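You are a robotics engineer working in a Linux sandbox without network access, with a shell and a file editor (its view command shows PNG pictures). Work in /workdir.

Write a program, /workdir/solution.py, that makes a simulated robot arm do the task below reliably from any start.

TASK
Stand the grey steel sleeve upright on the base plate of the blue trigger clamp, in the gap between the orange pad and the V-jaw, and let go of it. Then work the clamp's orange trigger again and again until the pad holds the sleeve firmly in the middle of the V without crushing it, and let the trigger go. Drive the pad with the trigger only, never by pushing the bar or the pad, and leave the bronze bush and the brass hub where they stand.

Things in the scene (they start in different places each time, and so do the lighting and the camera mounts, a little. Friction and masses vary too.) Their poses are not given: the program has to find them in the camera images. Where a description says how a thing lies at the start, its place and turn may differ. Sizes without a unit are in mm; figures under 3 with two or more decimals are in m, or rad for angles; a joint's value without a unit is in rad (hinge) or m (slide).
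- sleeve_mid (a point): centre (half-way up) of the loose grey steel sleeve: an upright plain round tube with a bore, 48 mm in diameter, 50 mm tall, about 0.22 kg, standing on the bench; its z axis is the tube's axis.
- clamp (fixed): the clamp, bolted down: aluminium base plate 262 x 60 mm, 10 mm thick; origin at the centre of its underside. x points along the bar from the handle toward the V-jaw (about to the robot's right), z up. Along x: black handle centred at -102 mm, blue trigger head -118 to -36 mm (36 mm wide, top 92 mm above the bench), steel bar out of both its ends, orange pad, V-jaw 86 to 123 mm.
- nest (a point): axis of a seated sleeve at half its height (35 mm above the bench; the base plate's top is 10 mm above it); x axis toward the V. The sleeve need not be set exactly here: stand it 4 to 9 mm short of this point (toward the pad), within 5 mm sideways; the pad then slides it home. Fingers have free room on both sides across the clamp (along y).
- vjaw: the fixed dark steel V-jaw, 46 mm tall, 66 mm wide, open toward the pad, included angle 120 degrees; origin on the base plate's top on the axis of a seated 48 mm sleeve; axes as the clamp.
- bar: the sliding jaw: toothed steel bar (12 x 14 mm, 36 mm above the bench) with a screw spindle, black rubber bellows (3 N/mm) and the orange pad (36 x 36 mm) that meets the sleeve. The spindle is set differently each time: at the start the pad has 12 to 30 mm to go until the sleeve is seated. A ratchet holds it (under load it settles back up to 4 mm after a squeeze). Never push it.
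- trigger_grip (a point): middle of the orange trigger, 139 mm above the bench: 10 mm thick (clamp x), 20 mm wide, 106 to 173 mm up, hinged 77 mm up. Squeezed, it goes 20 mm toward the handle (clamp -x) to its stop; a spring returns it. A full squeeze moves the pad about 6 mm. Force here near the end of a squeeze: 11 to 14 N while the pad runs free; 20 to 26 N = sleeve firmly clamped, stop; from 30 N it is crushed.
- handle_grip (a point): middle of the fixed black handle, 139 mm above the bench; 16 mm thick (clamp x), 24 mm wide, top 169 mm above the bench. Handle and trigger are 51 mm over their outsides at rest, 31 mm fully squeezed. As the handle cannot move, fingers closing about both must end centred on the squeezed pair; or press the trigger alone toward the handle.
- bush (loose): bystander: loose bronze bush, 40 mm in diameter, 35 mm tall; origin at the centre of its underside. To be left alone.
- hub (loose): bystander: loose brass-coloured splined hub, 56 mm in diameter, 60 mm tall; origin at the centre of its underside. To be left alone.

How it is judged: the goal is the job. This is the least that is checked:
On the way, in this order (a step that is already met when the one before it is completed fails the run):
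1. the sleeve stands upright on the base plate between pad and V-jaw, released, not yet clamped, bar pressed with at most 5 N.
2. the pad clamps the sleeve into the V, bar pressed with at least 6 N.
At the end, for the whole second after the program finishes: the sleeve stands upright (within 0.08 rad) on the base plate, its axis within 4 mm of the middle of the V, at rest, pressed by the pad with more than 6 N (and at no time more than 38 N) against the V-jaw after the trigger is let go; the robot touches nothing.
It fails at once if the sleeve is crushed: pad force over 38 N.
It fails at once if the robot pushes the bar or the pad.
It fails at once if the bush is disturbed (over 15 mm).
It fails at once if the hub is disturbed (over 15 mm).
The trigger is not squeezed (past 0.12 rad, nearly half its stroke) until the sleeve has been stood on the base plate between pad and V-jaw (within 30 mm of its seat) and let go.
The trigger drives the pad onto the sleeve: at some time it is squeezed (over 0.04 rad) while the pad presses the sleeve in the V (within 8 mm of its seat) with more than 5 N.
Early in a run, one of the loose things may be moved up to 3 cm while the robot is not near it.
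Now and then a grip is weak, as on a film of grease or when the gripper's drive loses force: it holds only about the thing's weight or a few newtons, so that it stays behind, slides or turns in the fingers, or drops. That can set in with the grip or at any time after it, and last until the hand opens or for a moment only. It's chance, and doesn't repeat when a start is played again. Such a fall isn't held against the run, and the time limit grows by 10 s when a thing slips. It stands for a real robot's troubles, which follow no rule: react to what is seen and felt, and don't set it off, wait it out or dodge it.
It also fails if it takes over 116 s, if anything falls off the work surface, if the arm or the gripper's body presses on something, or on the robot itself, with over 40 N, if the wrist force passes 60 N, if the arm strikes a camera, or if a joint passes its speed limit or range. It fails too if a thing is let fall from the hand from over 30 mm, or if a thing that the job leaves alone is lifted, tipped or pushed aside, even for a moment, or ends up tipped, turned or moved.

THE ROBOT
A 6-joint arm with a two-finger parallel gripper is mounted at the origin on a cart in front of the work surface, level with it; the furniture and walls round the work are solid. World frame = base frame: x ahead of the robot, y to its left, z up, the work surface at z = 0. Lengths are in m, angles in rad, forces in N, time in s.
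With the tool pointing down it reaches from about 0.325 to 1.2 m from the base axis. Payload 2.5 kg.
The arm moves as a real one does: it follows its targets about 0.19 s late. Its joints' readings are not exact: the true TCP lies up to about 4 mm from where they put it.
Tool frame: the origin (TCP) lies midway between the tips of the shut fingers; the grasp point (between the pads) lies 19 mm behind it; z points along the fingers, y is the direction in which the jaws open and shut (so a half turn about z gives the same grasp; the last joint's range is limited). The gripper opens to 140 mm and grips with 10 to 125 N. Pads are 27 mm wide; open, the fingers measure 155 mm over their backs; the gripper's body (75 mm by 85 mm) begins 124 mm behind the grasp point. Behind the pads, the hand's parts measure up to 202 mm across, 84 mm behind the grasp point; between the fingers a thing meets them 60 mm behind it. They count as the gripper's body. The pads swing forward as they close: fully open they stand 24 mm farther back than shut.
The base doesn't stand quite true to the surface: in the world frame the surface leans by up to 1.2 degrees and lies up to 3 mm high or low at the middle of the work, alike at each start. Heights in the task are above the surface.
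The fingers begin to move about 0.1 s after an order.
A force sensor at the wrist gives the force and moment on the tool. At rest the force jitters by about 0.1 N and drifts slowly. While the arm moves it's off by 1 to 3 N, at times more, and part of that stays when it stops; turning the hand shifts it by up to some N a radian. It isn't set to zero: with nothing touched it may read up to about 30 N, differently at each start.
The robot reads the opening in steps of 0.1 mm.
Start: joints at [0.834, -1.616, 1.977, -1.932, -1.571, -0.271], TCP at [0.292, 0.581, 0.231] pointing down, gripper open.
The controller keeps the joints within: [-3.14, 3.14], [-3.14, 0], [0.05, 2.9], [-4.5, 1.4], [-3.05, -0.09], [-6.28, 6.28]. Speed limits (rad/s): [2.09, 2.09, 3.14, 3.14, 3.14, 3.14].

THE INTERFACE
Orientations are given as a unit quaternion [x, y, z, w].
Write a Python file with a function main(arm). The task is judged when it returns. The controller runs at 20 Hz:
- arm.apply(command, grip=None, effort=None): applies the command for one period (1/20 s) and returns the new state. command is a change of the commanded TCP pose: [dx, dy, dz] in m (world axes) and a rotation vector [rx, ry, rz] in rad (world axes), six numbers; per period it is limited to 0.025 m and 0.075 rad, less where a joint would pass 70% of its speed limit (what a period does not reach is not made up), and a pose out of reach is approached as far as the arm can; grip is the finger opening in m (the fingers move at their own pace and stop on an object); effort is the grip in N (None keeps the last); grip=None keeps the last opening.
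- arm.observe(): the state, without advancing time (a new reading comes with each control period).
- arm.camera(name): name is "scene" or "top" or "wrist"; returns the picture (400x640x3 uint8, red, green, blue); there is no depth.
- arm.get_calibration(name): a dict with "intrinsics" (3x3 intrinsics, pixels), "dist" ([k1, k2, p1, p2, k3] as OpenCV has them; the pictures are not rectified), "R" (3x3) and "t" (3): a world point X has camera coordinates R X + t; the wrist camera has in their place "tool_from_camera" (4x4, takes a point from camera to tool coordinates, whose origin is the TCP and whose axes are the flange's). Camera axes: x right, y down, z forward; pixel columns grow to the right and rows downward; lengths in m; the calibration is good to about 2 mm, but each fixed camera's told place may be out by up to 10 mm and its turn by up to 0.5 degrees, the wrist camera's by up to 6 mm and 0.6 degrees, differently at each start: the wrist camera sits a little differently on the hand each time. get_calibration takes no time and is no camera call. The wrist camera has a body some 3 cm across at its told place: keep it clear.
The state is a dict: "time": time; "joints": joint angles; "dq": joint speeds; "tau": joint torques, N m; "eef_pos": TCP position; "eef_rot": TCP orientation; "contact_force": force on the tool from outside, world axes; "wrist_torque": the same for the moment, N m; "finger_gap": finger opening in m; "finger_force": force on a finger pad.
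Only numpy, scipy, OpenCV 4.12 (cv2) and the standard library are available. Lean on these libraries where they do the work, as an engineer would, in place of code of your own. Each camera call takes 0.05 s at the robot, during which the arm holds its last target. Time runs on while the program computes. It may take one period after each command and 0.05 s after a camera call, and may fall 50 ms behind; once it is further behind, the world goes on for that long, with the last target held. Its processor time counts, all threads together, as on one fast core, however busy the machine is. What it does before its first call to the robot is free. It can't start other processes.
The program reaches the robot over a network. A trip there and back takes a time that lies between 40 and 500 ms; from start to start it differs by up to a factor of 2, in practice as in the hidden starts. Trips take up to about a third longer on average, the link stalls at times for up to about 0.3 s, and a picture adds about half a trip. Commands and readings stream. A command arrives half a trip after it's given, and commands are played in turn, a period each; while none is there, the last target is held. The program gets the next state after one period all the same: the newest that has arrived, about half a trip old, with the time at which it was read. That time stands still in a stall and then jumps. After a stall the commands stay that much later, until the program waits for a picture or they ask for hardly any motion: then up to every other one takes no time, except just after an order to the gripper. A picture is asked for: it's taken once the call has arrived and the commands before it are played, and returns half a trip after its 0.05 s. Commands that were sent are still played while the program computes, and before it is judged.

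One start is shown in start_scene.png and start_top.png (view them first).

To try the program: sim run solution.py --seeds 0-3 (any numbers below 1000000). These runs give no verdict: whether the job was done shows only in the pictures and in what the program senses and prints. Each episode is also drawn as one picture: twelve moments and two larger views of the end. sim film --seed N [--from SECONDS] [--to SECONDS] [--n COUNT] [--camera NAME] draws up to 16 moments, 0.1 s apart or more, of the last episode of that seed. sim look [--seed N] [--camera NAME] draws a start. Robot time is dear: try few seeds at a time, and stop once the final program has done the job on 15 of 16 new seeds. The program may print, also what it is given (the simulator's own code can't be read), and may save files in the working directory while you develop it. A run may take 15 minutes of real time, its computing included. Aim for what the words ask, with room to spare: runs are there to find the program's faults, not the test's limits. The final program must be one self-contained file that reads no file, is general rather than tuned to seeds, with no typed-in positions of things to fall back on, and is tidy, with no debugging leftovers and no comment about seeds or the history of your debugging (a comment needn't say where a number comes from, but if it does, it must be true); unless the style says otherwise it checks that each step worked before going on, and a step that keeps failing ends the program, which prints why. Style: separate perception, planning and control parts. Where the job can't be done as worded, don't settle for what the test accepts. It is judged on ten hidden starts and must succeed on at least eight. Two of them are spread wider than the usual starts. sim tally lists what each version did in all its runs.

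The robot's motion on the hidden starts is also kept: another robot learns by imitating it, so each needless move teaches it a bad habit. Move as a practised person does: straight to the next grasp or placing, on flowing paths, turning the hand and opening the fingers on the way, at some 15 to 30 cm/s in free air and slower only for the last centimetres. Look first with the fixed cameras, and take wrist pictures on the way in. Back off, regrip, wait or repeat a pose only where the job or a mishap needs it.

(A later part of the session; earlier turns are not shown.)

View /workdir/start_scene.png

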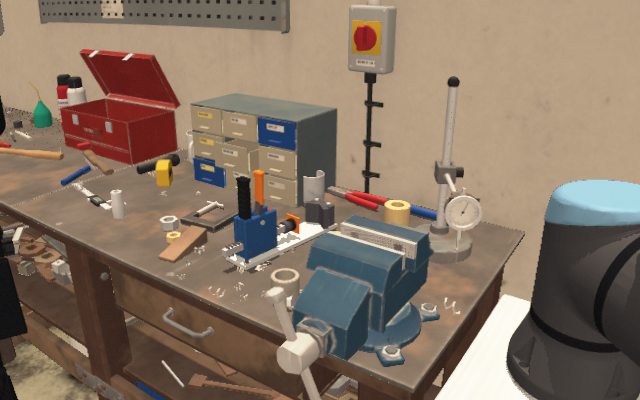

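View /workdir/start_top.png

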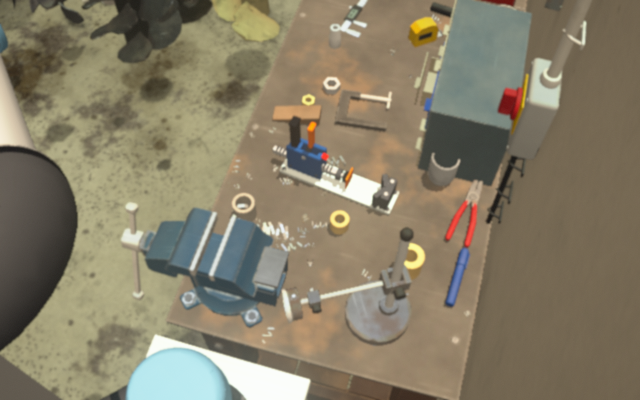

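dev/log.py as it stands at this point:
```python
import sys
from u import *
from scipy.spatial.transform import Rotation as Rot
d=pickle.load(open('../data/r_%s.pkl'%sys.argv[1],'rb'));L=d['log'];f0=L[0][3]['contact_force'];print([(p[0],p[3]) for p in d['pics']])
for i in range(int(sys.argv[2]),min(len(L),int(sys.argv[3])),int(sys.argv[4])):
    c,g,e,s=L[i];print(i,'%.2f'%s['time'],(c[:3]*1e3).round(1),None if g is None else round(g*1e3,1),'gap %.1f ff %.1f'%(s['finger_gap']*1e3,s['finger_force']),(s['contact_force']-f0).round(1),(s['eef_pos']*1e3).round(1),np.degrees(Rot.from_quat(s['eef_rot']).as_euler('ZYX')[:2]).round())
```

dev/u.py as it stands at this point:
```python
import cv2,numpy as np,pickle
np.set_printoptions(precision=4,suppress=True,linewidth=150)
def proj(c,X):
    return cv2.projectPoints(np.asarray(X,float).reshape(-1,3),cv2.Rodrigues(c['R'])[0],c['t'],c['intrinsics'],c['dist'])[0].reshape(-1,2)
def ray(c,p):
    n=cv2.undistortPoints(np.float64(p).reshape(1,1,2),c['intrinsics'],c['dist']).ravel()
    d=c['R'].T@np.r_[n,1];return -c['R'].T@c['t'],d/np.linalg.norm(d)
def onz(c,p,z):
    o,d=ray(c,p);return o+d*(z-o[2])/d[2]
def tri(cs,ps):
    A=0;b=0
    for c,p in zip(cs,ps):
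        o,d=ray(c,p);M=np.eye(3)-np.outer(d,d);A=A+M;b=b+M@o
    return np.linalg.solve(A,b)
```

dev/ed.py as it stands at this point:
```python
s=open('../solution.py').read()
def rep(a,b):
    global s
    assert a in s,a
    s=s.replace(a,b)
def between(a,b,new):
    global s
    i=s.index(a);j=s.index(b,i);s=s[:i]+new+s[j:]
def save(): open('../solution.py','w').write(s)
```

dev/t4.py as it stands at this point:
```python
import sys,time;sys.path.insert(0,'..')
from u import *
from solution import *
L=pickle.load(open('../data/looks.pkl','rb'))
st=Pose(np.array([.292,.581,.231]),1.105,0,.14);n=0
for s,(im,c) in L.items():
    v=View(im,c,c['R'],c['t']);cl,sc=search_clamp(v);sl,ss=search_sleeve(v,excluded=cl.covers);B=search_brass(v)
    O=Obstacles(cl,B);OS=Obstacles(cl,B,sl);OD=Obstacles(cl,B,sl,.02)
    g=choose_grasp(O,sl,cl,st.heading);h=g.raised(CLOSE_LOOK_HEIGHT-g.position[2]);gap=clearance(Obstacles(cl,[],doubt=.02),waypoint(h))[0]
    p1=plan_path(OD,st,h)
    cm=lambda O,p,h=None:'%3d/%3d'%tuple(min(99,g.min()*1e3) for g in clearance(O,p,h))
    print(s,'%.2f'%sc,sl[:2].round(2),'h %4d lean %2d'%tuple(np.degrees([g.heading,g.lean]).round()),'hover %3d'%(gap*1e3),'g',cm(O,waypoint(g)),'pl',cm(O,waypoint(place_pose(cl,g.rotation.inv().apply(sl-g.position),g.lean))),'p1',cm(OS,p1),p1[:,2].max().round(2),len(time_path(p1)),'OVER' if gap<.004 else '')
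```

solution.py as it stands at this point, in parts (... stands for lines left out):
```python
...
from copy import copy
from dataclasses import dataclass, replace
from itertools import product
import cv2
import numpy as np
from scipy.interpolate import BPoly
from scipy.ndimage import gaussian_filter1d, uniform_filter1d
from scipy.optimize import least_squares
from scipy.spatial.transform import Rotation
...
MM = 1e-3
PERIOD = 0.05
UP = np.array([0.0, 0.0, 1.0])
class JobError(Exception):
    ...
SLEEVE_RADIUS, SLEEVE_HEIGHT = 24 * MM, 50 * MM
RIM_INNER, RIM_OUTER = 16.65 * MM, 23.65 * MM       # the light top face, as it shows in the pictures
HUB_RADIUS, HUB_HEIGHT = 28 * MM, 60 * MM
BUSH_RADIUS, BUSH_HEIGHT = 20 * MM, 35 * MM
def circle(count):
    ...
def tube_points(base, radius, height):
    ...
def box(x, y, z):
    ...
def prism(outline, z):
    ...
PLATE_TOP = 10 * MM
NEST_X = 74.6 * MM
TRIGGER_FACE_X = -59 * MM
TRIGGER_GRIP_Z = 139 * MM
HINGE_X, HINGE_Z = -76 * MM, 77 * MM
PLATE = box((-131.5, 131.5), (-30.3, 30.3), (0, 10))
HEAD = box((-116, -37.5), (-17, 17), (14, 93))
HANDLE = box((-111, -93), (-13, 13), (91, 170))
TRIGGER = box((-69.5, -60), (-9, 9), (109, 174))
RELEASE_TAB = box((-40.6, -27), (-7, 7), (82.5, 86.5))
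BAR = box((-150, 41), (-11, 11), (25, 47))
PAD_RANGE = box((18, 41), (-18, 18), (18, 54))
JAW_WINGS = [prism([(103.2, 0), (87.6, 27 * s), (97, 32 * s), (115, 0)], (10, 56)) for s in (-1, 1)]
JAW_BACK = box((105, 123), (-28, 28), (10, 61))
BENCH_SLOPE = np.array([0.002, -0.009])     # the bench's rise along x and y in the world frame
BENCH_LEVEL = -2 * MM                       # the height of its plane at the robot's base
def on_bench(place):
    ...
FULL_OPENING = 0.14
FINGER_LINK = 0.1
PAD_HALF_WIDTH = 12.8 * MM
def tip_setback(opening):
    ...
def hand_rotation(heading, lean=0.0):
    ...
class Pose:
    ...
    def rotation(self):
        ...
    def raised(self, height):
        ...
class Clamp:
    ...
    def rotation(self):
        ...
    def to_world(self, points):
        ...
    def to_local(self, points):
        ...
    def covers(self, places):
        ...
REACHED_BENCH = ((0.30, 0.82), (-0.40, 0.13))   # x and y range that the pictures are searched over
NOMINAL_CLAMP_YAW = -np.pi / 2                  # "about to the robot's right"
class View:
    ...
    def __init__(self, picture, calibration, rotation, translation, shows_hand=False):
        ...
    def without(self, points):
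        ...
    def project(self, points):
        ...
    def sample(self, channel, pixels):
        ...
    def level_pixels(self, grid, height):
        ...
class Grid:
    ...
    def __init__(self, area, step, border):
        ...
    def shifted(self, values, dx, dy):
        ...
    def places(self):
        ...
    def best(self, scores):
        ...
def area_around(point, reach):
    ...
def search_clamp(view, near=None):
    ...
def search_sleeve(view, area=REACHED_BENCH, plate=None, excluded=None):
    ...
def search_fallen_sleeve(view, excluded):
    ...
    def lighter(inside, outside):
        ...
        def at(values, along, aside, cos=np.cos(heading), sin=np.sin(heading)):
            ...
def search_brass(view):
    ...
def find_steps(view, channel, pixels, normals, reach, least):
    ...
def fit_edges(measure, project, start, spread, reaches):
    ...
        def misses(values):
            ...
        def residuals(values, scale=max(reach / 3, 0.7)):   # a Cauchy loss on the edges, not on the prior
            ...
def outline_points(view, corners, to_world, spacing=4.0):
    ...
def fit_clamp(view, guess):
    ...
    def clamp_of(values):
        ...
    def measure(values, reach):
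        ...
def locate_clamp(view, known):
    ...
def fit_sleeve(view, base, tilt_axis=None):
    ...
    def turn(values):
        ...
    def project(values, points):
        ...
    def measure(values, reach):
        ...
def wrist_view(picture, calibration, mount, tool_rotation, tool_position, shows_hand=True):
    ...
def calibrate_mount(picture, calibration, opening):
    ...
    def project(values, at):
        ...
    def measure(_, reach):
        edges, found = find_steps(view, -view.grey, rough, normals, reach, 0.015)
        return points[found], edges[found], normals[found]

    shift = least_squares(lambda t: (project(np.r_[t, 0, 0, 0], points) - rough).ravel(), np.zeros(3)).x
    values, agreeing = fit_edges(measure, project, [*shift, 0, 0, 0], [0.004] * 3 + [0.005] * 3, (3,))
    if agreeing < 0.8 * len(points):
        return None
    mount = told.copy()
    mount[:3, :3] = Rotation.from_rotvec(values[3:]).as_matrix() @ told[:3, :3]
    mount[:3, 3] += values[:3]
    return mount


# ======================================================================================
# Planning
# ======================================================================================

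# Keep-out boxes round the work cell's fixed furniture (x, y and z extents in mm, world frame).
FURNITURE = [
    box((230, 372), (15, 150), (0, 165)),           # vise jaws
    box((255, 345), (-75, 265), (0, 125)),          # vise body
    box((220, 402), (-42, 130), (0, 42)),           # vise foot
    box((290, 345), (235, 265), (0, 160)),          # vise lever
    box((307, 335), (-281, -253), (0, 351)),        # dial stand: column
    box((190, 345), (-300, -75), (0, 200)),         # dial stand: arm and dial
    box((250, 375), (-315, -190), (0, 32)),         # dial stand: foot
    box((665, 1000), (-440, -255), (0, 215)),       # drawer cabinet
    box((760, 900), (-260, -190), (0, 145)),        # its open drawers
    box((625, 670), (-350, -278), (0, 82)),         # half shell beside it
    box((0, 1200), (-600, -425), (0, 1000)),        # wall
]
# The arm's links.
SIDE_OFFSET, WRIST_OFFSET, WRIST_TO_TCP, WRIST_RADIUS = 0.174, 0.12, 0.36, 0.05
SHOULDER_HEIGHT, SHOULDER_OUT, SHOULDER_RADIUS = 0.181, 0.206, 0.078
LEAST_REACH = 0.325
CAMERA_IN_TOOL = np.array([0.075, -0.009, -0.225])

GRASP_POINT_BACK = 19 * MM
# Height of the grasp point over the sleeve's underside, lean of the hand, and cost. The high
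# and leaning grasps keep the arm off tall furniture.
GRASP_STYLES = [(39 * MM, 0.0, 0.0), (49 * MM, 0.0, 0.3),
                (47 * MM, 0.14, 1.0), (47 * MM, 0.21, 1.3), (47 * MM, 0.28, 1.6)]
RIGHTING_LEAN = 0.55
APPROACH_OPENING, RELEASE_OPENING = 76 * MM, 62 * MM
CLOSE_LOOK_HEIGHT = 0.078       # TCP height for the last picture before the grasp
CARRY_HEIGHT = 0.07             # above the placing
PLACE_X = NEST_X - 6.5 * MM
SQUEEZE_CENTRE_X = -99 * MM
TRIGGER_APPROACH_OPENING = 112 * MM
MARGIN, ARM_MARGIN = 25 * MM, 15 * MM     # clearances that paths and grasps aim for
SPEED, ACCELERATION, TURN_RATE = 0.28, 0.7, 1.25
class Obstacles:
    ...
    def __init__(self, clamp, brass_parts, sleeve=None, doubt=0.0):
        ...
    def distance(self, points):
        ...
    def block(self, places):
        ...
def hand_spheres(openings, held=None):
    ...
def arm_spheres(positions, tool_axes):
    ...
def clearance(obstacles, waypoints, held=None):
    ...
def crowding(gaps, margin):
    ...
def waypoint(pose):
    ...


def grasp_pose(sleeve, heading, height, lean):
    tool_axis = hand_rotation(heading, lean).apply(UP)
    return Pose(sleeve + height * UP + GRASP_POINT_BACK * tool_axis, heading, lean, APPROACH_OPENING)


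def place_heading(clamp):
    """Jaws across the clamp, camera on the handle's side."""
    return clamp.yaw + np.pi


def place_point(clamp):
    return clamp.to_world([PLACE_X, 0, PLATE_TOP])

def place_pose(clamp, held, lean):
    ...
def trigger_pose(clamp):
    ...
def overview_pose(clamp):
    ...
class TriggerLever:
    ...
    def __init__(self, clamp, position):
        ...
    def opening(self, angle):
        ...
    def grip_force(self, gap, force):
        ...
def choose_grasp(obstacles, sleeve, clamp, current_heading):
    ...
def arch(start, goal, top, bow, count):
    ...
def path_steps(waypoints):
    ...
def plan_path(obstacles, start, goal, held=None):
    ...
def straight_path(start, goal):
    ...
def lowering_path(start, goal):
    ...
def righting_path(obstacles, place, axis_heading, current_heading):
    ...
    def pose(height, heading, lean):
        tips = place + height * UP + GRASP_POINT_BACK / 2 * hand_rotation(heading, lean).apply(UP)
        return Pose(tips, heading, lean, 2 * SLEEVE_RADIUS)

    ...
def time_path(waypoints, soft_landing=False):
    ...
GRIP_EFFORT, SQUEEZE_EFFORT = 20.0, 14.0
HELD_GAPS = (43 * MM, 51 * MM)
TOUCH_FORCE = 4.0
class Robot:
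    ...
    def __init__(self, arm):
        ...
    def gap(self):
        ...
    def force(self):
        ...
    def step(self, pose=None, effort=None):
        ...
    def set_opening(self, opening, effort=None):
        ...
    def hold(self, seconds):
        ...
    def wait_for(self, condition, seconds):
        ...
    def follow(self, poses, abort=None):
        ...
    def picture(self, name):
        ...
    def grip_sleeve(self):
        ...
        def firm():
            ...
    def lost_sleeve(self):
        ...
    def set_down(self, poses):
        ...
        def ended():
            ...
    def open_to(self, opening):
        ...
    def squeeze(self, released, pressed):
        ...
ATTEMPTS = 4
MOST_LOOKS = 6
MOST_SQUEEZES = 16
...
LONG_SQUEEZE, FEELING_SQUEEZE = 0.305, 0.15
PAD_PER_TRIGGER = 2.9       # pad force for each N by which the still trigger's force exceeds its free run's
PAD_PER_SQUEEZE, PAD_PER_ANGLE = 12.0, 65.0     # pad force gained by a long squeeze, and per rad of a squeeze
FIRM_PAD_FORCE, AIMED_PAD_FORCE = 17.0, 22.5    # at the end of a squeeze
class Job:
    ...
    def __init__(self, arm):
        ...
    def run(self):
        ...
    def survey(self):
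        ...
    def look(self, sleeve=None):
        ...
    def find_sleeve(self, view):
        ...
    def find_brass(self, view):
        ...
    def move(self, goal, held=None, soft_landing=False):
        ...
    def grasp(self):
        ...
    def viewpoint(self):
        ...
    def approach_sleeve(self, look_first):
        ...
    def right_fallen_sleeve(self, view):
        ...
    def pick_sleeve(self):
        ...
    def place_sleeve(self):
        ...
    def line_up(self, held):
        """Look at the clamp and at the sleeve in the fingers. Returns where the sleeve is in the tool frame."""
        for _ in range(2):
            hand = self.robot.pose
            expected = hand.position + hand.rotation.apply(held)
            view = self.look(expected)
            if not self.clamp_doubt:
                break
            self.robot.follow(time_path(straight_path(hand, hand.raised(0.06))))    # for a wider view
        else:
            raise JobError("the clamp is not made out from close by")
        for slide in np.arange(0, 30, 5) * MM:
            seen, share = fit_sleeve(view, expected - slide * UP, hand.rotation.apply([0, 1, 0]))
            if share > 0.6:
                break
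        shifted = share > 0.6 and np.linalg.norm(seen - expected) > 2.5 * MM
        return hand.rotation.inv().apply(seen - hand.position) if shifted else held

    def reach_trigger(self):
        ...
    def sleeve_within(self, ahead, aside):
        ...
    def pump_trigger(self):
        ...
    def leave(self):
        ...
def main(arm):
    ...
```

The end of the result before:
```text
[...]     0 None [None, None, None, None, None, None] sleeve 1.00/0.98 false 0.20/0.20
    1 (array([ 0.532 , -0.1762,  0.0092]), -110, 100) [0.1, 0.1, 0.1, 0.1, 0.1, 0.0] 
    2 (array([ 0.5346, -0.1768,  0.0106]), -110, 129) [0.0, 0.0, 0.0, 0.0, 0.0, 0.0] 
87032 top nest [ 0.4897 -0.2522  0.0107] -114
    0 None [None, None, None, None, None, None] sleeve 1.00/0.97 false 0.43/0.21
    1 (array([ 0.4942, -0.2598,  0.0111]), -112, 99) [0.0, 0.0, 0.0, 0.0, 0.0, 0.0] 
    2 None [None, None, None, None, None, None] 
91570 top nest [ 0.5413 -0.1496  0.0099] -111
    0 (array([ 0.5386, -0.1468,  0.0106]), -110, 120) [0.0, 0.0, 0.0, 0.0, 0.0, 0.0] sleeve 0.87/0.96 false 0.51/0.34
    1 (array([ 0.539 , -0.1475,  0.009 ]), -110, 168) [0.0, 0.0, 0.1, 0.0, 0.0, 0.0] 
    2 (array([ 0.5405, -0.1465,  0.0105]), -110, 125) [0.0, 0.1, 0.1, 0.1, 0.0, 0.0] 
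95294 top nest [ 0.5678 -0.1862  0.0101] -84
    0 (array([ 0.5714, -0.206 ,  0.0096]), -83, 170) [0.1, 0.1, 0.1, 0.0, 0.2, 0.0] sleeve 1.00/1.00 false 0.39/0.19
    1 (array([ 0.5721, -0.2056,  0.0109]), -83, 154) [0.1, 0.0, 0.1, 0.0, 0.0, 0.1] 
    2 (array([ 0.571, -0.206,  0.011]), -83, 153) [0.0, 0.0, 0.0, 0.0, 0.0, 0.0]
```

```bash
cd /workdir; sim run solution.py --seeds 203-207
```

```text
seed 203: ran (26.32 s, 0.48 s of it while the program computed)
  peaks (forces smoothed over 0.04 s; joint_speed as a share of its limit): {'wrist_N': 31.4, 'joint_speed': 0.42}
  printed:
    The sleeve is clamped; the last squeeze pressed it with about 20 N.
seed 204: stopped at 11.50 s: the force at the wrist passed 60 N (11.5 s, 0.27 s of it while the program computed)
  peaks (forces smoothed over 0.04 s; joint_speed as a share of its limit): {'wrist_N': 62.01, 'joint_speed': 0.28}
seed 205: ran (28.32 s, 0.48 s of it while the program computed)
  peaks (forces smoothed over 0.04 s; joint_speed as a share of its limit): {'wrist_N': 30.34, 'joint_speed': 0.42}
  printed:
    The sleeve is clamped; the last squeeze pressed it with about 23 N.
seed 206: ran (27.89 s, 0.42 s of it while the program computed)
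  peaks (forces smoothed over 0.04 s; joint_speed as a share of its limit): {'wrist_N': 29.07, 'joint_speed': 0.41}
  printed:
    The sleeve is clamped; the last squeeze pressed it with about 25 N.
seed 207: ran (27.57 s, 0.45 s of it while the program computed)
  peaks (forces smoothed over 0.04 s; joint_speed as a share of its limit): {'wrist_N': 30.98, 'joint_speed': 0.43}
  printed:
    The sleeve is clamped; the last squeeze pressed it with about 24 N.
seed 203 drawn, picture: /workdir/pics/film_36_203.png
seed 204 drawn, picture: /workdir/pics/film_36_204.png
seed 205 drawn, picture: /workdir/pics/film_36_205.png
seed 206 drawn, picture: /workdir/pics/film_36_206.png
seed 207 drawn, picture: /workdir/pics/film_36_207.png
5 run
```

```bash
cd /workdir; sim film --seed 204 --from 7.5 --to 11.5 --n 16 --camera wrist
```

View /workdir/pics/film_36_204.png

View /workdir/pics/part_8_204.png

```text
picture: /workdir/pics/part_8_204.png
```

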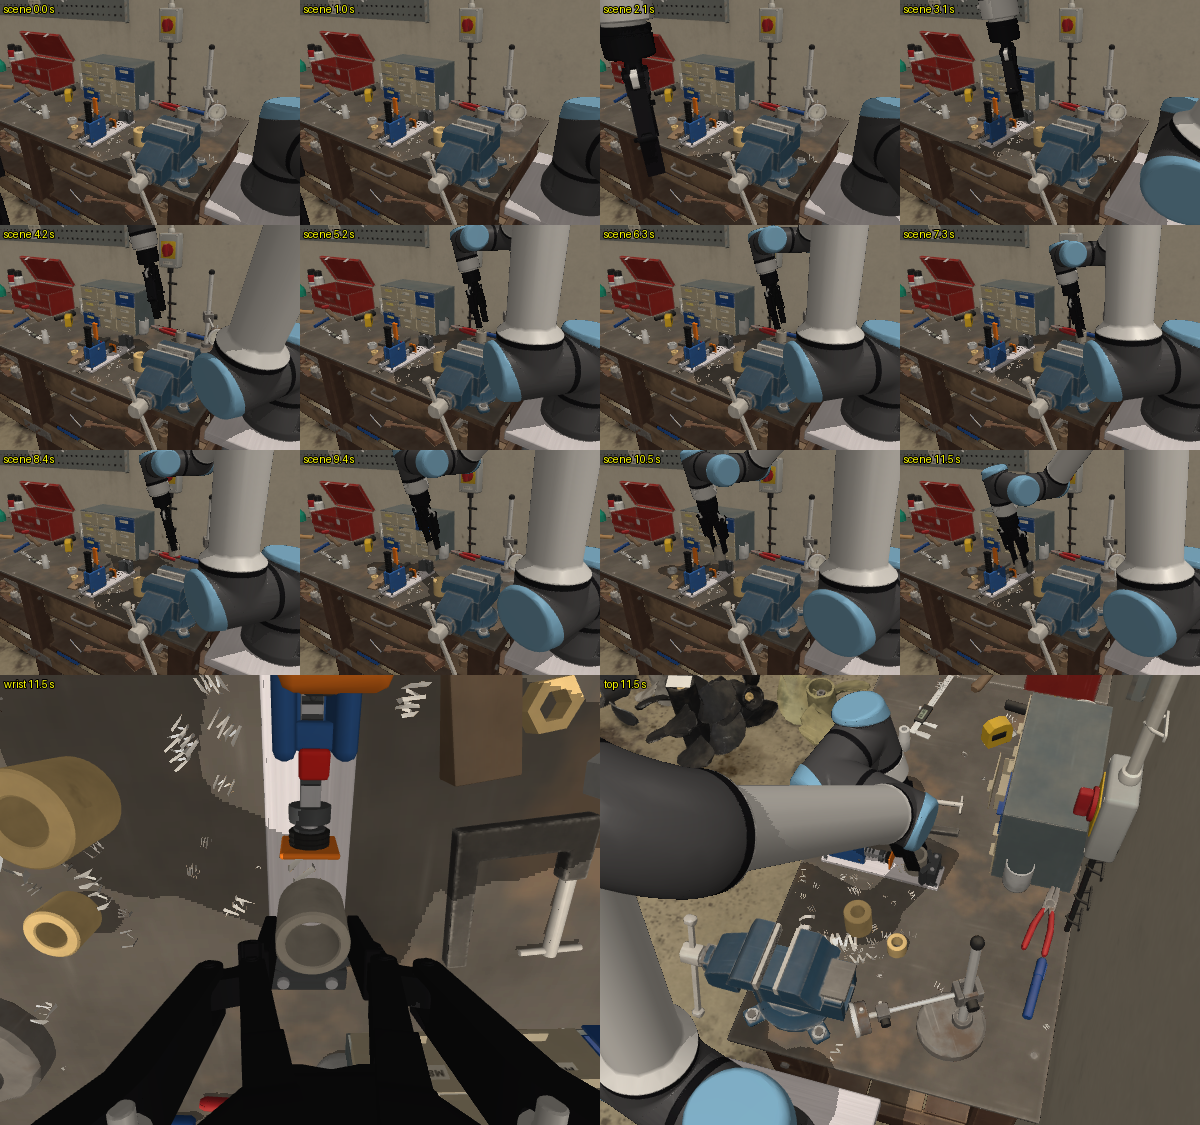

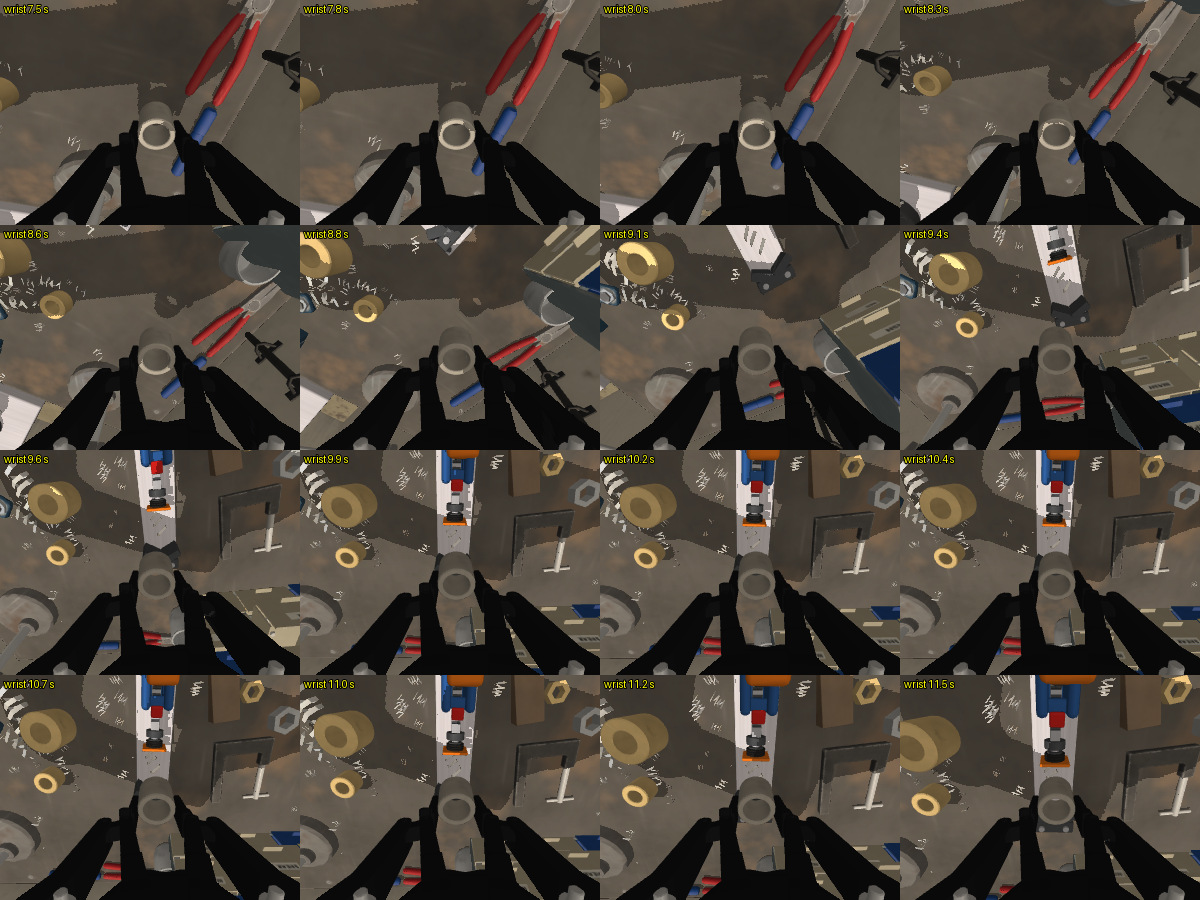

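```bash
cd /workdir/dev; cat > dbg.py <<'E'

_fs=fit_sleeve
def fit_sleeve(v,b,t=None):
    r=_fs(v,b,t);print(' fit_sleeve',t is not None,b,(r[0]-b)*1e3,round(r[1],2));return r
_lc=locate_clamp
def locate_clamp(v,k):
    c=_lc(v,k);print(' clamp',None if c is None else (c.to_world([NEST_X,0,.01]),np.degrees([c.yaw,*c.tilt])));return c
E
cat ../solution.py rec.py dbg.py > run.py; cd ..; sim run dev/run.py --seeds 204
```

```text
seed 204: ran (30.69 s, 0.47 s of it while the program computed)
  peaks (forces smoothed over 0.04 s; joint_speed as a share of its limit): {'wrist_N': 42.95, 'joint_speed': 0.38}
  printed:
     clamp None
     fit_sleeve False [ 0.4575 -0.325   0.0018] [2.7658 1.6171 0.053 ] 1.0
     clamp (array([ 0.6337, -0.1019,  0.0089]), array([-91.3947,  -0.503 ,   0.1028]))
     fit_sleeve True [ 0.636  -0.1001  0.0796] [-0.1484  2.5222  1.4317] 0.9
     clamp (array([ 0.6346, -0.1012,  0.0094]), array([-91.5784,  -0.193 ,  -0.0224]))
     fit_sleeve False [ 0.6358 -0.0994  0.0094] [-0.3016  2.3958  0.0405] 0.86
     clamp (array([ 0.6345, -0.1012,  0.0099]), array([-91.5266,  -0.371 ,   0.2656]))
     fit_sleeve False [ 0.633  -0.104   0.0098] [0.9047 2.895  0.0077] 0.88
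    The sleeve is clamped; the last squeeze pressed it with about 18 N.
    rec 87582
seed 204 drawn, picture: /workdir/pics/film_37_204.png
1 run
```

```bash
cd /workdir/dev; python3 log.py 87582 90 215 2; for k in 86599 46667; do python3 - $k <<'E'
from u import *
import sys
d=pickle.load(open('../data/r_%s.pkl'%sys.argv[1],'rb'));L=d['log'];i0=d['pics'][3][3];f0=L[i0][3]['contact_force']
print([(round(l[3]['eef_pos'][2]*1e3),*(l[3]['contact_force']-f0).round().astype(int).tolist()) for l in L[i0+10:i0+40:2]])
E
done
```

```text
[('top', 0), ('wrist', 0), ('wrist', 86), ('wrist', 168), ('wrist', 252), ('wrist', 528)]
90 5.95 [ 4.6  0.5 -0.6] None gap 76.0 ff 0.0 [-0.2 -0.2  0.1] [ 444.8 -307.7   78. ] [ 8. 16.]
92 6.02 [ 2.7 -1.7 -2.1] None gap 76.0 ff 0.0 [-0.5 -0.   0.1] [ 444.9 -307.6   78. ] [ 8. 16.]
94 6.13 [-0.2 -3.2 -4.1] None gap 76.0 ff 0.0 [-0.9 -0.7 -0.3] [ 446.  -307.1   78. ] [ 8. 16.]
96 6.22 [-1.7 -2.6 -4.7] None gap 76.0 ff 0.0 [-0.6 -0.4 -0.2] [ 448.9 -306.1   77.9] [ 8. 16.]
98 6.33 [-1.5 -1.5 -3.9] None gap 76.0 ff 0.0 [-0.   0.5  0.2] [ 456.2 -305.4   76.7] [ 9. 16.]
100 6.44 [-0.9 -0.8 -3.1] None gap 76.0 ff 0.0 [0.1 1.  0.8] [ 461.9 -307.7   73. ] [11. 16.]
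102 6.53 [-0.5 -0.4 -2.4] None gap 76.0 ff 0.0 [ 0.3 -0.4 -0.2] [ 463.4 -311.8   67.1] [12. 16.]
104 6.64 [-0.2 -0.1 -1.8] None gap 76.0 ff 0.0 [ 0.6 -0.4  0.1] [ 462.1 -316.6   58.8] [14. 16.]
106 6.72 [-0.  -0.  -0.9] None gap 76.0 ff 0.0 [ 0.3 -0.2  0.8] [ 460.5 -319.2   53.2] [14. 16.]
108 6.83 [-0. -0. -0.] None gap 76.0 ff 0.0 [-0.1 -0.6  0.3] [ 458.1 -322.1   45.4] [15. 16.]
110 6.94 [0. 0. 0.] None gap 76.0 ff 0.0 [-0.4 -0.2 -0.2] [ 456.6 -323.6   39.5] [15. 16.]
112 7.03 [0. 0. 0.] None gap 76.0 ff 0.0 [-0.1 -0.3 -0.4] [ 455.8 -324.2   35.6] [15. 16.]
114 7.14 [0. 0. 0.] None gap 76.0 ff 0.0 [-0.2 -0.1 -0.2] [ 455.3 -324.5   32.6] [15. 16.]
116 7.24 [0. 0. 0.] None gap 66.1 ff 0.0 [-0.1 -0.1 -0.1] [ 455.2 -324.6   31.3] [15. 16.]
118 7.35 [0. 0. 0.] None gap 46.6 ff 21.9 [-0.6  0.8  4.5] [ 455.3 -324.8   31. ] [15. 16.]
120 7.45 [0.  0.  1.7] None gap 46.6 ff 22.0 [-1.   1.   5.8] [ 455.3 -324.9   30.9] [15. 16.]
122 7.54 [0.1 0.1 5.1] None gap 46.6 ff 22.0 [-0.9  1.1  6.3] [ 455.3 -324.9   30.9] [15. 16.]
124 7.64 [1.1 1.3 8. ] None gap 46.6 ff 22.1 [-0.8  1.1  6.3] [ 455.4 -325.    30.9] [15. 16.]
126 7.74 [3.2 3.8 7.8] None gap 46.6 ff 21.5 [-0.1 -0.2 -0.9] [ 455.2 -324.8   31.1] [15. 16.]
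128 7.84 [5.  6.1 6.3] None gap 46.6 ff 21.3 [ 0.2 -0.  -2.6] [ 455.  -324.5   33.4] [15. 16.]
130 7.91 [5.8 7.1 4.6] None gap 46.6 ff 21.3 [ 0.3 -0.4 -3. ] [ 455.1 -324.3   37.6] [15. 16.]
132 7.99 [6.  7.3 3.4] None gap 46.6 ff 21.3 [ 0.2 -1.3 -2.8] [ 455.9 -323.5   46.2] [15. 16.]
134 8.14 [6.1 7.4 2.6] None gap 46.6 ff 21.3 [ 0.1 -1.4 -2.1] [ 461.9 -316.9   66.9] [18. 16.]
136 8.22 [6.1 7.4 2. ] None gap 46.6 ff 21.3 [-0.3 -1.1 -1.3] [ 467.6 -310.3   77. ] [20. 16.]
138 8.32 [6.2 7.5 1.6] None gap 46.6 ff 21.3 [-0.3 -0.4 -1.3] [ 476.1 -300.    87.8] [24. 16.]
140 8.43 [6.2 7.5 1.2] None gap 46.6 ff 21.3 [-0.7 -1.2 -1. ] [ 486.6 -287.1   96.8] [28. 16.]
142 8.54 [6.2 7.5 0.9] None gap 46.6 ff 21.3 [-0.5  0.3 -2.2] [ 498.5 -272.8  103.8] [33. 16.]
144 8.63 [6.2 7.5 0.6] None gap 46.6 ff 21.3 [ 0.  -0.3 -2.1] [ 509.2 -259.7  108.6] [37. 16.]
146 8.72 [6.2 7.5 0.3] None gap 46.6 ff 21.3 [ 0.1 -1.4 -2.4] [ 520.3 -246.3  112.5] [42. 16.]
148 8.82 [6.2 7.5 0. ] None gap 46.6 ff 21.3 [-0.2 -1.  -1. ] [ 532.5 -231.4  115.9] [47. 16.]
150 8.94 [ 6.2  7.5 -0.3] None gap 46.6 ff 21.3 [ 0.  -1.3 -1. ] [ 546.9 -214.   119. ] [53. 16.]
152 9.03 [ 5.8  7.  -0.8] None gap 46.6 ff 21.3 [ 1.1 -0.5 -1.5] [ 558.2 -200.3  120.7] [58. 16.]
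154 9.14 [ 4.4  5.3 -1.3] None gap 46.6 ff 21.3 [-0.5 -0.5 -2.7] [ 571.6 -184.   122.1] [63. 16.]
156 9.24 [ 2.7  3.3 -1.9] None gap 46.6 ff 21.3 [ 0.3 -0.6 -1.4] [ 584.  -168.9  122.8] [68. 16.]
158 9.32 [ 0.8  0.9 -2.7] None gap 46.6 ff 21.3 [ 0.4 -0.2 -1.7] [ 594.3 -156.4  122.9] [73. 16.]
160 9.42 [ 0.   0.  -0.6] None gap 46.6 ff 21.3 [ 0.5 -0.4 -2. ] [ 605.4 -142.9  122.3] [77. 16.]
162 9.53 [0. 0. 0.] None gap 46.6 ff 21.3 [-0.6  0.7 -1.7] [ 618.2 -127.3  120.5] [83. 16.]
164 9.64 [0. 0. 0.] None gap 46.6 ff 21.3 [ 0.6 -0.1 -1.5] [ 627.1 -116.2  117.6] [86. 16.]
166 9.73 [0. 0. 0.] None gap 46.6 ff 21.3 [ 0.4  0.6 -1.5] [ 631.9 -110.3  114.1] [88. 16.]
168 10.27 [-0.   0.  -0.4] None gap 46.6 ff 21.3 [-0.3 -0.4 -1.8] [ 635.8 -105.3  108.1] [90. 16.]
170 10.32 [-0.4  0.4 -2.8] None gap 46.6 ff 21.3 [-0.4 -0.4 -1.6] [ 635.8 -105.3  108.1] [90. 16.]
172 10.51 [-0.7  0.7 -5.4] None gap 46.6 ff 21.3 [-0.2 -0.2 -1.7] [ 635.8 -105.3  108.1] [90. 16.]
174 10.58 [ 0.   0.  -7.1] None gap 46.6 ff 21.3 [-0.2 -0.3 -1.7] [ 635.8 -105.3  108.1] [90. 16.]
176 10.72 [ 0.   0.  -6.2] None gap 46.6 ff 21.3 [-0.1 -0.4 -1.4] [ 635.9 -105.3  108.1] [90. 16.]
178 10.79 [ 0.   0.  -4.6] None gap 46.6 ff 21.3 [-0.1 -0.6 -1.4] [ 635.9 -105.3  107.5] [90. 16.]
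180 10.89 [ 0.   0.  -3.4] None gap 46.6 ff 21.3 [-0.5 -0.7 -1.1] [ 635.5 -104.8  104.4] [90. 16.]
182 11.01 [ 0.   0.  -2.5] None gap 46.6 ff 21.3 [-0.5  0.1 -1.1] [ 634.6 -103.8   95.4] [90. 16.]
184 11.11 [ 0.   0.  -1.9] None gap 46.6 ff 21.3 [-0.1 -0.5 -1.8] [ 634.2 -103.4   83.8] [90. 16.]
186 11.20 [ 0.  0. -1.] None gap 46.6 ff 21.3 [ 0.1  0.  -1.8] [ 633.9 -103.2   72.8] [89. 16.]
188 11.29 [ 0.   0.  -0.1] None gap 46.6 ff 21.3 [-0. -0. -2.] [ 633.7 -103.1   63.2] [89. 16.]
190 11.39 [0. 0. 0.] None gap 46.6 ff 21.3 [ 0.2 -0.6 -2.1] [ 633.6 -103.1   54.6] [89. 16.]
192 11.51 [0. 0. 0.] None gap 46.6 ff 46.8 [-1.6 13.1 44.5] [ 635.6 -103.5   49. ] [89. 16.]
194 11.60 [0. 0. 0.] None gap 46.6 ff 35.5 [10.2 16.  -1.4] [ 636.6 -103.    45.4] [89. 16.]
196 11.70 [0. 0. 0.] None gap 46.6 ff 28.5 [ 2.2 11.4  2.8] [ 634.2 -102.3   40. ] [89. 16.]
198 11.81 [0. 0. 0.] None gap 46.6 ff 29.6 [ 2.2 11.9  3.3] [ 634.2 -102.3   38.3] [89. 16.]
200 11.91 [0.  0.  0.6] None gap 61.9 ff 0.0 [ 0.2 -0.3 -0.1] [ 633.8 -102.9   37.8] [89. 16.]
202 11.97 [0.  0.  3.4] 62.0 gap 62.0 ff 0.0 [ 0.1 -0.2  0.2] [ 633.8 -103.1   37.6] [89. 16.]
204 12.11 [0.  0.1 6.9] 62.0 gap 62.0 ff 0.0 [-0.1 -0.3  0.1] [ 633.8 -103.1   37.5] [89. 16.]
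206 12.19 [ 0.   0.6 10.3] 62.3 gap 62.0 ff 0.0 [ 0.  -0.2 -0.3] [ 633.8 -103.1   37.6] [89. 16.]
208 12.29 [ 0.   2.  12.5] 63.2 gap 62.0 ff 0.0 [-0.2 -0.2 -0.5] [ 633.7 -103.1   39.4] [89. 16.]
210 12.39 [ 0.1  3.8 11.1] 65.1 gap 62.0 ff 0.0 [-0.1  0.4  0.2] [ 633.6 -103.1   45.2] [89. 16.]
212 12.51 [0.1 4.9 8.6] 67.7 gap 62.2 ff 0.0 [ 0.2 -0.7 -0.4] [ 633.6 -102.9   55.4] [89. 16.]
214 12.61 [0.1 5.5 6.5] 70.8 gap 62.6 ff 0.0 [-0.5 -0.4 -1.1] [ 633.7 -101.9   70.7] [88. 16.]
[(104, 0, 0, 0), (99, 1, 0, 0), (90, 1, -1, 0), (81, 0, 0, 0), (74, 0, 0, -1), (64, 0, 0, 0), (56, 1, 0, 0), (49, 0, 0, -1), (44, 0, 0, 0), (41, 0, 0, 0), (41, 0, 0, 0), (40, 0, 0, 4), (40, -1, 1, 5), (40, -1, 1, 5), (40, -1, 1, 5)]
[(104, 0, 0, 1), (92, 0, 0, 1), (83, 1, 0, 0), (69, 1, 0, -1), (63, 0, 0, 0), (52, 0, 0, 0), (48, 0, 0, 0), (44, 0, 0, 0), (40, 0, 0, 0), (39, 0, 0, 0), (39, 0, 0, 3), (39, 0, 0, 3), (39, -1, 0, 5), (39, -1, 0, 5), (39, -1, 0, 5)]
```

```bash
cd /workdir/dev; python3 - <<'E'
from ed import *
between("GRASP_POINT_BACK = 19 * MM","RIGHTING_LEAN = 0.55",
'''# Height of the finger tips over the sleeve's underside, lean of the hand, and cost. The high
# and leaning grasps keep the arm off tall furniture.
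GRASP_STYLES = [(20 * MM, 0.0, 0.0), (30 * MM, 0.0, 0.3),
                (29 * MM, 0.14, 1.0), (29 * MM, 0.21, 1.3), (29 * MM, 0.28, 1.6)]
GRASP_OFFSET = 1.5 * MM         # toward the camera's side, which keeps the finger tips off the V-jaw
''')
between("    tool_axis = hand_rotation(heading, lean).apply(UP)\n    return Pose(sleeve","\n\ndef place_heading",
'''    tips = sleeve + [GRASP_OFFSET * np.cos(heading), GRASP_OFFSET * np.sin(heading), height]
    return Pose(tips, heading, lean, APPROACH_OPENING)
''')
rep("GRASP_POINT_BACK / 2 * hand_rotation","RIGHTING_DEPTH * hand_rotation")
rep("RIGHTING_LEAN = 0.55\n","RIGHTING_LEAN, RIGHTING_DEPTH = 0.55, 9.5 * MM      # the depth is that of the tips beyond the sleeve's middle\n")
rep("np.linalg.norm(seen - expected) > 2.5 * MM","np.linalg.norm(seen - expected) > 4 * MM")
save()
E
python3 t4.py > t4_new2.txt; awk '{print}' t4_new2.txt | cut -c1-120
```

```text
0 0.98 [0.49 0.03] h   69 lean  0 hover   8 g  29/ 99 pl   5/ 17 p1  29/ 99 0.23 56 
1 0.93 [ 0.56 -0.17] h   27 lean  0 hover  42 g  23/ 11 pl   5/ 76 p1  35/ 41 0.23 71 
2 0.89 [ 0.52 -0.03] h   66 lean  0 hover  45 g  45/ 76 pl   6/ 78 p1  38/ 79 0.23 61 
3 0.89 [ 0.41 -0.16] h   38 lean  8 hover  25 g  25/ 28 pl   7/ 74 p1  25/ 28 0.23 68 
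4 0.87 [0.56 0.04] h   57 lean  8 hover  39 g  59/ 99 pl   7/ 22 p1  37/ 99 0.23 58 
5 0.91 [ 0.49 -0.05] h   92 lean  0 hover  31 g  22/ 64 pl   6/ 18 p1  36/ 64 0.23 62 
6 0.79 [ 0.52 -0.26] h   40 lean 12 hover  56 g  46/ 13 pl   7/ 87 p1  35/ 32 0.23 76 
7 0.91 [0.45 0.02] h   19 lean  0 hover  40 g  15/ 85 pl   5/ 16 p1  28/ 85 0.23 58 
8 0.90 [ 0.43 -0.3 ] h    4 lean 16 hover  56 g  45/  6 pl   8/ 99 p1  34/  6 0.23 80 
9 0.89 [ 0.57 -0.17] h   60 lean  0 hover  24 g  21/ 15 pl   5/ 64 p1  36/ 42 0.23 71 
10 0.91 [ 0.55 -0.1 ] h   70 lean  0 hover  33 g  27/ 35 pl   6/ 62 p1  37/ 59 0.23 66 
11 0.98 [ 0.44 -0.17] h   69 lean  0 hover  28 g  28/ 13 pl   5/ 50 p1  25/ 13 0.23 69 
12 0.96 [ 0.53 -0.08] h   96 lean  8 hover   3 g  22/ 76 pl   7/ 24 p1  23/ 79 0.23 66 OVER
13 0.80 [0.46 0.09] h   28 lean  8 hover  24 g  23/ 99 pl   7/ 13 p1  38/ 99 0.23 53 
14 0.97 [ 0.44 -0.07] h  105 lean  0 hover  26 g  24/ 46 pl   5/ 55 p1  25/ 46 0.24 65 
15 0.76 [ 0.41 -0.14] h   39 lean  8 hover  25 g  25/ 35 pl   7/ 19 p1  21/ 35 0.24 68 
16 0.93 [0.51 0.  ] h   66 lean  0 hover  50 g  59/ 90 pl   5/ 64 p1  38/ 90 0.23 58 
17 0.82 [ 0.53 -0.01] h   63 lean  0 hover   6 g  20/ 87 pl   6/ 16 p1  26/ 87 0.23 60 
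18 0.90 [ 0.43 -0.1 ] h   57 lean  0 hover  21 g  21/ 31 pl   5/ 52 p1  21/ 31 0.24 65 
19 0.92 [ 0.45 -0.21] h   64 lean  8 hover  40 g  24/ 15 pl   7/ 80 p1  25/ 23 0.23 71 
20 0.92 [ 0.44 -0.04] h  144 lean  0 hover   1 g  18/ 59 pl   5/ 22 p1  22/ 57 0.24 68 OVER
21 0.83 [0.51 0.05] h   57 lean  8 hover  72 g  59/ 99 pl   7/ 29 p1  38/ 99 0.23 55 
22 0.89 [0.52 0.02] h   69 lean 16 hover  42 g  42/ 99 pl   8/  1 p1  36/ 99 0.23 58 
23 0.95 [ 0.53 -0.17] h  110 lean  8 hover  32 g  25/ 12 pl   7/ 51 p1  36/ 41 0.23 72 
24 0.87 [ 0.45 -0.17] h   82 lean  0 hover  30 g  25/ 15 pl   5/ 57 p1  25/ 15 0.23 69 
25 0.85 [ 0.46 -0.27] h   94 lean 16 hover  38 g  32/ 16 pl   8/ 90 p1  25/ 16 0.24 77 
26 0.86 [ 0.44 -0.3 ] h   84 lean 16 hover  23 g  14/  8 pl   8/ 93 p1  23/  8 0.23 78 
27 0.94 [ 0.5  -0.11] h   69 lean  0 hover  39 g  39/ 27 pl   6/ 69 p1  37/ 46 0.23 66 
28 0.96 [ 0.47 -0.07] h   68 lean  0 hover  50 g  25/ 55 pl   5/ 52 p1  28/ 55 0.23 62 
29 0.90 [0.48 0.05] h   93 lean  0 hover   5 g  24/ 99 pl   6/ 13 p1  27/ 99 0.23 55 
30 0.92 [0.56 0.01] h   70 lean 16 hover  34 g  21/ 99 pl   8/  4 p1  36/ 99 0.23 59 
31 0.93 [ 0.48 -0.24] h  114 lean 12 hover  57 g  54/ 14 pl   7/ 89 p1  35/ 14 0.23 76 
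32 0.89 [ 0.44 -0.19] h   46 lean  8 hover  22 g  18/ 15 pl   7/ 22 p1  28/ 25 0.23 70 
33 0.88 [0.52 0.08] h   66 lean 12 hover  39 g  29/ 99 pl   7/ 23 p1  37/ 99 0.23 54 
34 0.77 [ 0.49 -0.3 ] h   15 lean 12 hover  58 g  40/ 13 pl   7/ 81 p1  34/ 13 0.23 79 
35 0.75 [ 0.52 -0.03] h   68 lean  0 hover  44 g  49/ 80 pl   5/ 83 p1  38/ 80 0.23 60 
36 0.85 [ 0.44 -0.27] h   84 lean 16 hover  23 g  14/ 16 pl   8/ 56 p1  23/ 16 0.23 76 
37 0.94 [ 0.46 -0.15] h   68 lean  0 hover  50 g  50/ 21 pl   5/ 79 p1  28/ 24 0.23 68 
38 0.81 [0.45 0.06] h   22 lean  0 hover  31 g  23/ 99 pl   6/ 38 p1  33/ 99 0.23 55 
39 0.90 [0.52 0.03] h   66 lean  0 hover  32 g  49/ 99 pl   5/ 65 p1  38/ 99 0.23 57 
40 0.85 [ 0.46 -0.01] h   27 lean  0 hover  43 g  23/ 74 pl   5/ 16 p1  30/ 74 0.23 59 
41 0.67 [ 0.54 -0.02] h   61 lean  0 hover   8 g  21/ 84 pl   5/ 58 p1  28/ 84 0.23 61 
42 0.77 [0.54 0.1 ] h   69 lean  0 hover  99 g  85/ 99 pl   0/ 20 p1  39/ 99 0.23 53 
43 0.87 [ 0.56 -0.18] h  132 lean 12 hover  27 g  26/ 14 pl   7/ 72 p1  35/ 34 0.23 74 
44 0.96 [ 0.47 -0.05] h   81 lean  0 hover  48 g  22/ 60 pl   6/ 64 p1  27/ 60 0.23 61 
45 0.99 [ 0.51 -0.23] h  111 lean 16 hover  49 g  54/ 15 pl   8/ 98 p1  33/ 28 0.23 75 
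46 0.92 [ 0.45 -0.22] h   88 lean  8 hover  37 g  29/ 17 pl   7/ 99 p1  22/ 17 0.23 72 
47 0.97 [0.56 0.08] h   48 lean 12 hover  93 g  99/ 99 pl   7/ 12 p1  37/ 99 0.23 55 
48 0.89 [ 0.44 -0.3 ] h   84 lean 16 hover  23 g  14/  6 pl   8/ 81 p1  23/  7 0.23 78 
49 0.90 [ 0.55 -0.23] h   51 lean  8 hover  23 g  30/ 16 pl   7/ 69 p1  35/ 38 0.23 74 
50 1.01 [ 0.43 -0.29] h    1 lean 16 hover  36 g  38/  7 pl   8/ 30 p1  34/  7 0.23 80 
51 0.89 [ 0.47 -0.15] h   64 lean  0 hover  30 g  36/ 16 pl   5/ 60 p1  30/ 26 0.23 67 
52 0.95 [ 0.51 -0.13] h   96 lean  0 hover  40 g  39/ 13 pl   6/ 70 p1  37/ 42 0.23 68 
53 0.92 [0.44 0.06] h    6 lean  0 hover  48 g  24/ 99 pl   5/ 26 p1  35/ 99 0.23 56 
54 0.78 [ 0.44 -0.28] h   80 lean 16 hover  25 g  15/ 10 pl   8/ 58 p1  25/ 15 0.23 76 
55 0.93 [ 0.55 -0.17] h   66 lean  8 hover  33 g  45/ 30 pl   7/ 93 p1  36/ 54 0.23 71 
56 0.97 [ 0.48 -0.08] h   64 lean  0 hover  55 g  32/ 53 pl   5/ 53 p1  31/ 53 0.23 63 
57 0.89 [ 0.48 -0.26] h  106 lean 16 hover  43 g  52/ 16 pl   8/ 89 p1  34/ 19 0.23 76 
58 0.85 [ 0.44 -0.1 ] h   68 lean  8 hover  36 g  21/ 59 pl   7/ 14 p1  25/ 59 0.24 65 
59 0.92 [ 0.51 -0.07] h   88 lean  0 hover  37 g  28/ 52 pl   5/ 61 p1  37/ 62 0.23 63 
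60 0.82 [ 0.47 -0.1 ] h   66 lean  0 hover  37 g  38/ 44 pl   5/ 65 p1  29/ 44 0.23 64 
61 0.85 [ 0.51 -0.19] h   70 lean 12 hover  45 g  48/ 18 pl   7/ 99 p1  35/ 47 0.23 71 
62 0.93 [ 0.49 -0.01] h   66 lean  0 hover  48 g  35/ 82 pl   5/ 76 p1  36/ 82 0.23 58 
63 0.89 [0.53 0.02] h   68 lean  0 hover   8 g  22/ 98 pl   5/ 80 p1  36/ 98 0.23 58 
64 0.86 [ 0.48 -0.27] h  105 lean 16 hover  22 g  25/ 12 pl   8/ 66 p1  29/ 14 0.23 77 
65 0.91 [ 0.45 -0.01] h   10 lean  0 hover  31 g  22/ 75 pl   5/ 41 p1  34/ 75 0.23 60 
66 0.85 [ 0.48 -0.07] h   64 lean  0 hover  56 g  33/ 58 pl   5/ 85 p1  35/ 58 0.23 62 
67 0.87 [ 0.42 -0.17] h   72 lean 12 hover  10 g  10/ 35 pl   7/ 16 p1  10/ 35 0.23 69 
68 0.85 [ 0.54 -0.22] h    6 lean  8 hover  37 g  22/ 27 pl   7/ 89 p1  35/ 31 0.23 76 
69 0.81 [ 0.45 -0.02] h   14 lean  0 hover  46 g  23/ 68 pl   5/ 59 p1  30/ 68 0.23 61 
70 0.95 [ 0.48 -0.03] h   69 lean  0 hover  18 g  30/ 73 pl   5/ 37 p1  35/ 73 0.23 60 
71 0.67 [ 0.57 -0.12] h   58 lean  0 hover  12 g  18/ 27 pl   6/ 15 p1  37/ 54 0.31 74 
72 0.85 [ 0.47 -0.24] h  104 lean 12 hover  45 g  40/ 15 pl   7/ 99 p1  26/ 15 0.23 75 
73 0.88 [ 0.56 -0.1 ] h   68 lean  0 hover  28 g  27/ 39 pl   6/ 90 p1  25/ 61 0.23 66 
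74 0.93 [ 0.43 -0.11] h   52 lean  0 hover  24 g  23/ 30 pl   5/ 69 p1  23/ 30 0.24 66 
75 0.90 [ 0.58 -0.16] h   34 lean  0 hover  26 g  23/ 24 pl   5/ 39 p1  31/ 47 0.24 72 
76 1.01 [ 0.44 -0.3 ] h   87 lean 16 hover  26 g  17/  7 pl   8/ 95 p1  26/  7 0.23 78 
77 0.93 [ 0.43 -0.09] h   69 lean  0 hover  -1 g  17/ 36 pl   5/  0 p1  14/ 36 0.24 65 OVER
78 0.93 [ 0.45 -0.25] h   92 lean 12 hover  37 g  30/ 15 pl   7/ 93 p1  24/ 15 0.24 76 
79 0.85 [ 0.55 -0.23] h   61 lean  8 hover  35 g  25/ 13 pl   7/ 94 p1  35/ 37 0.23 75
```

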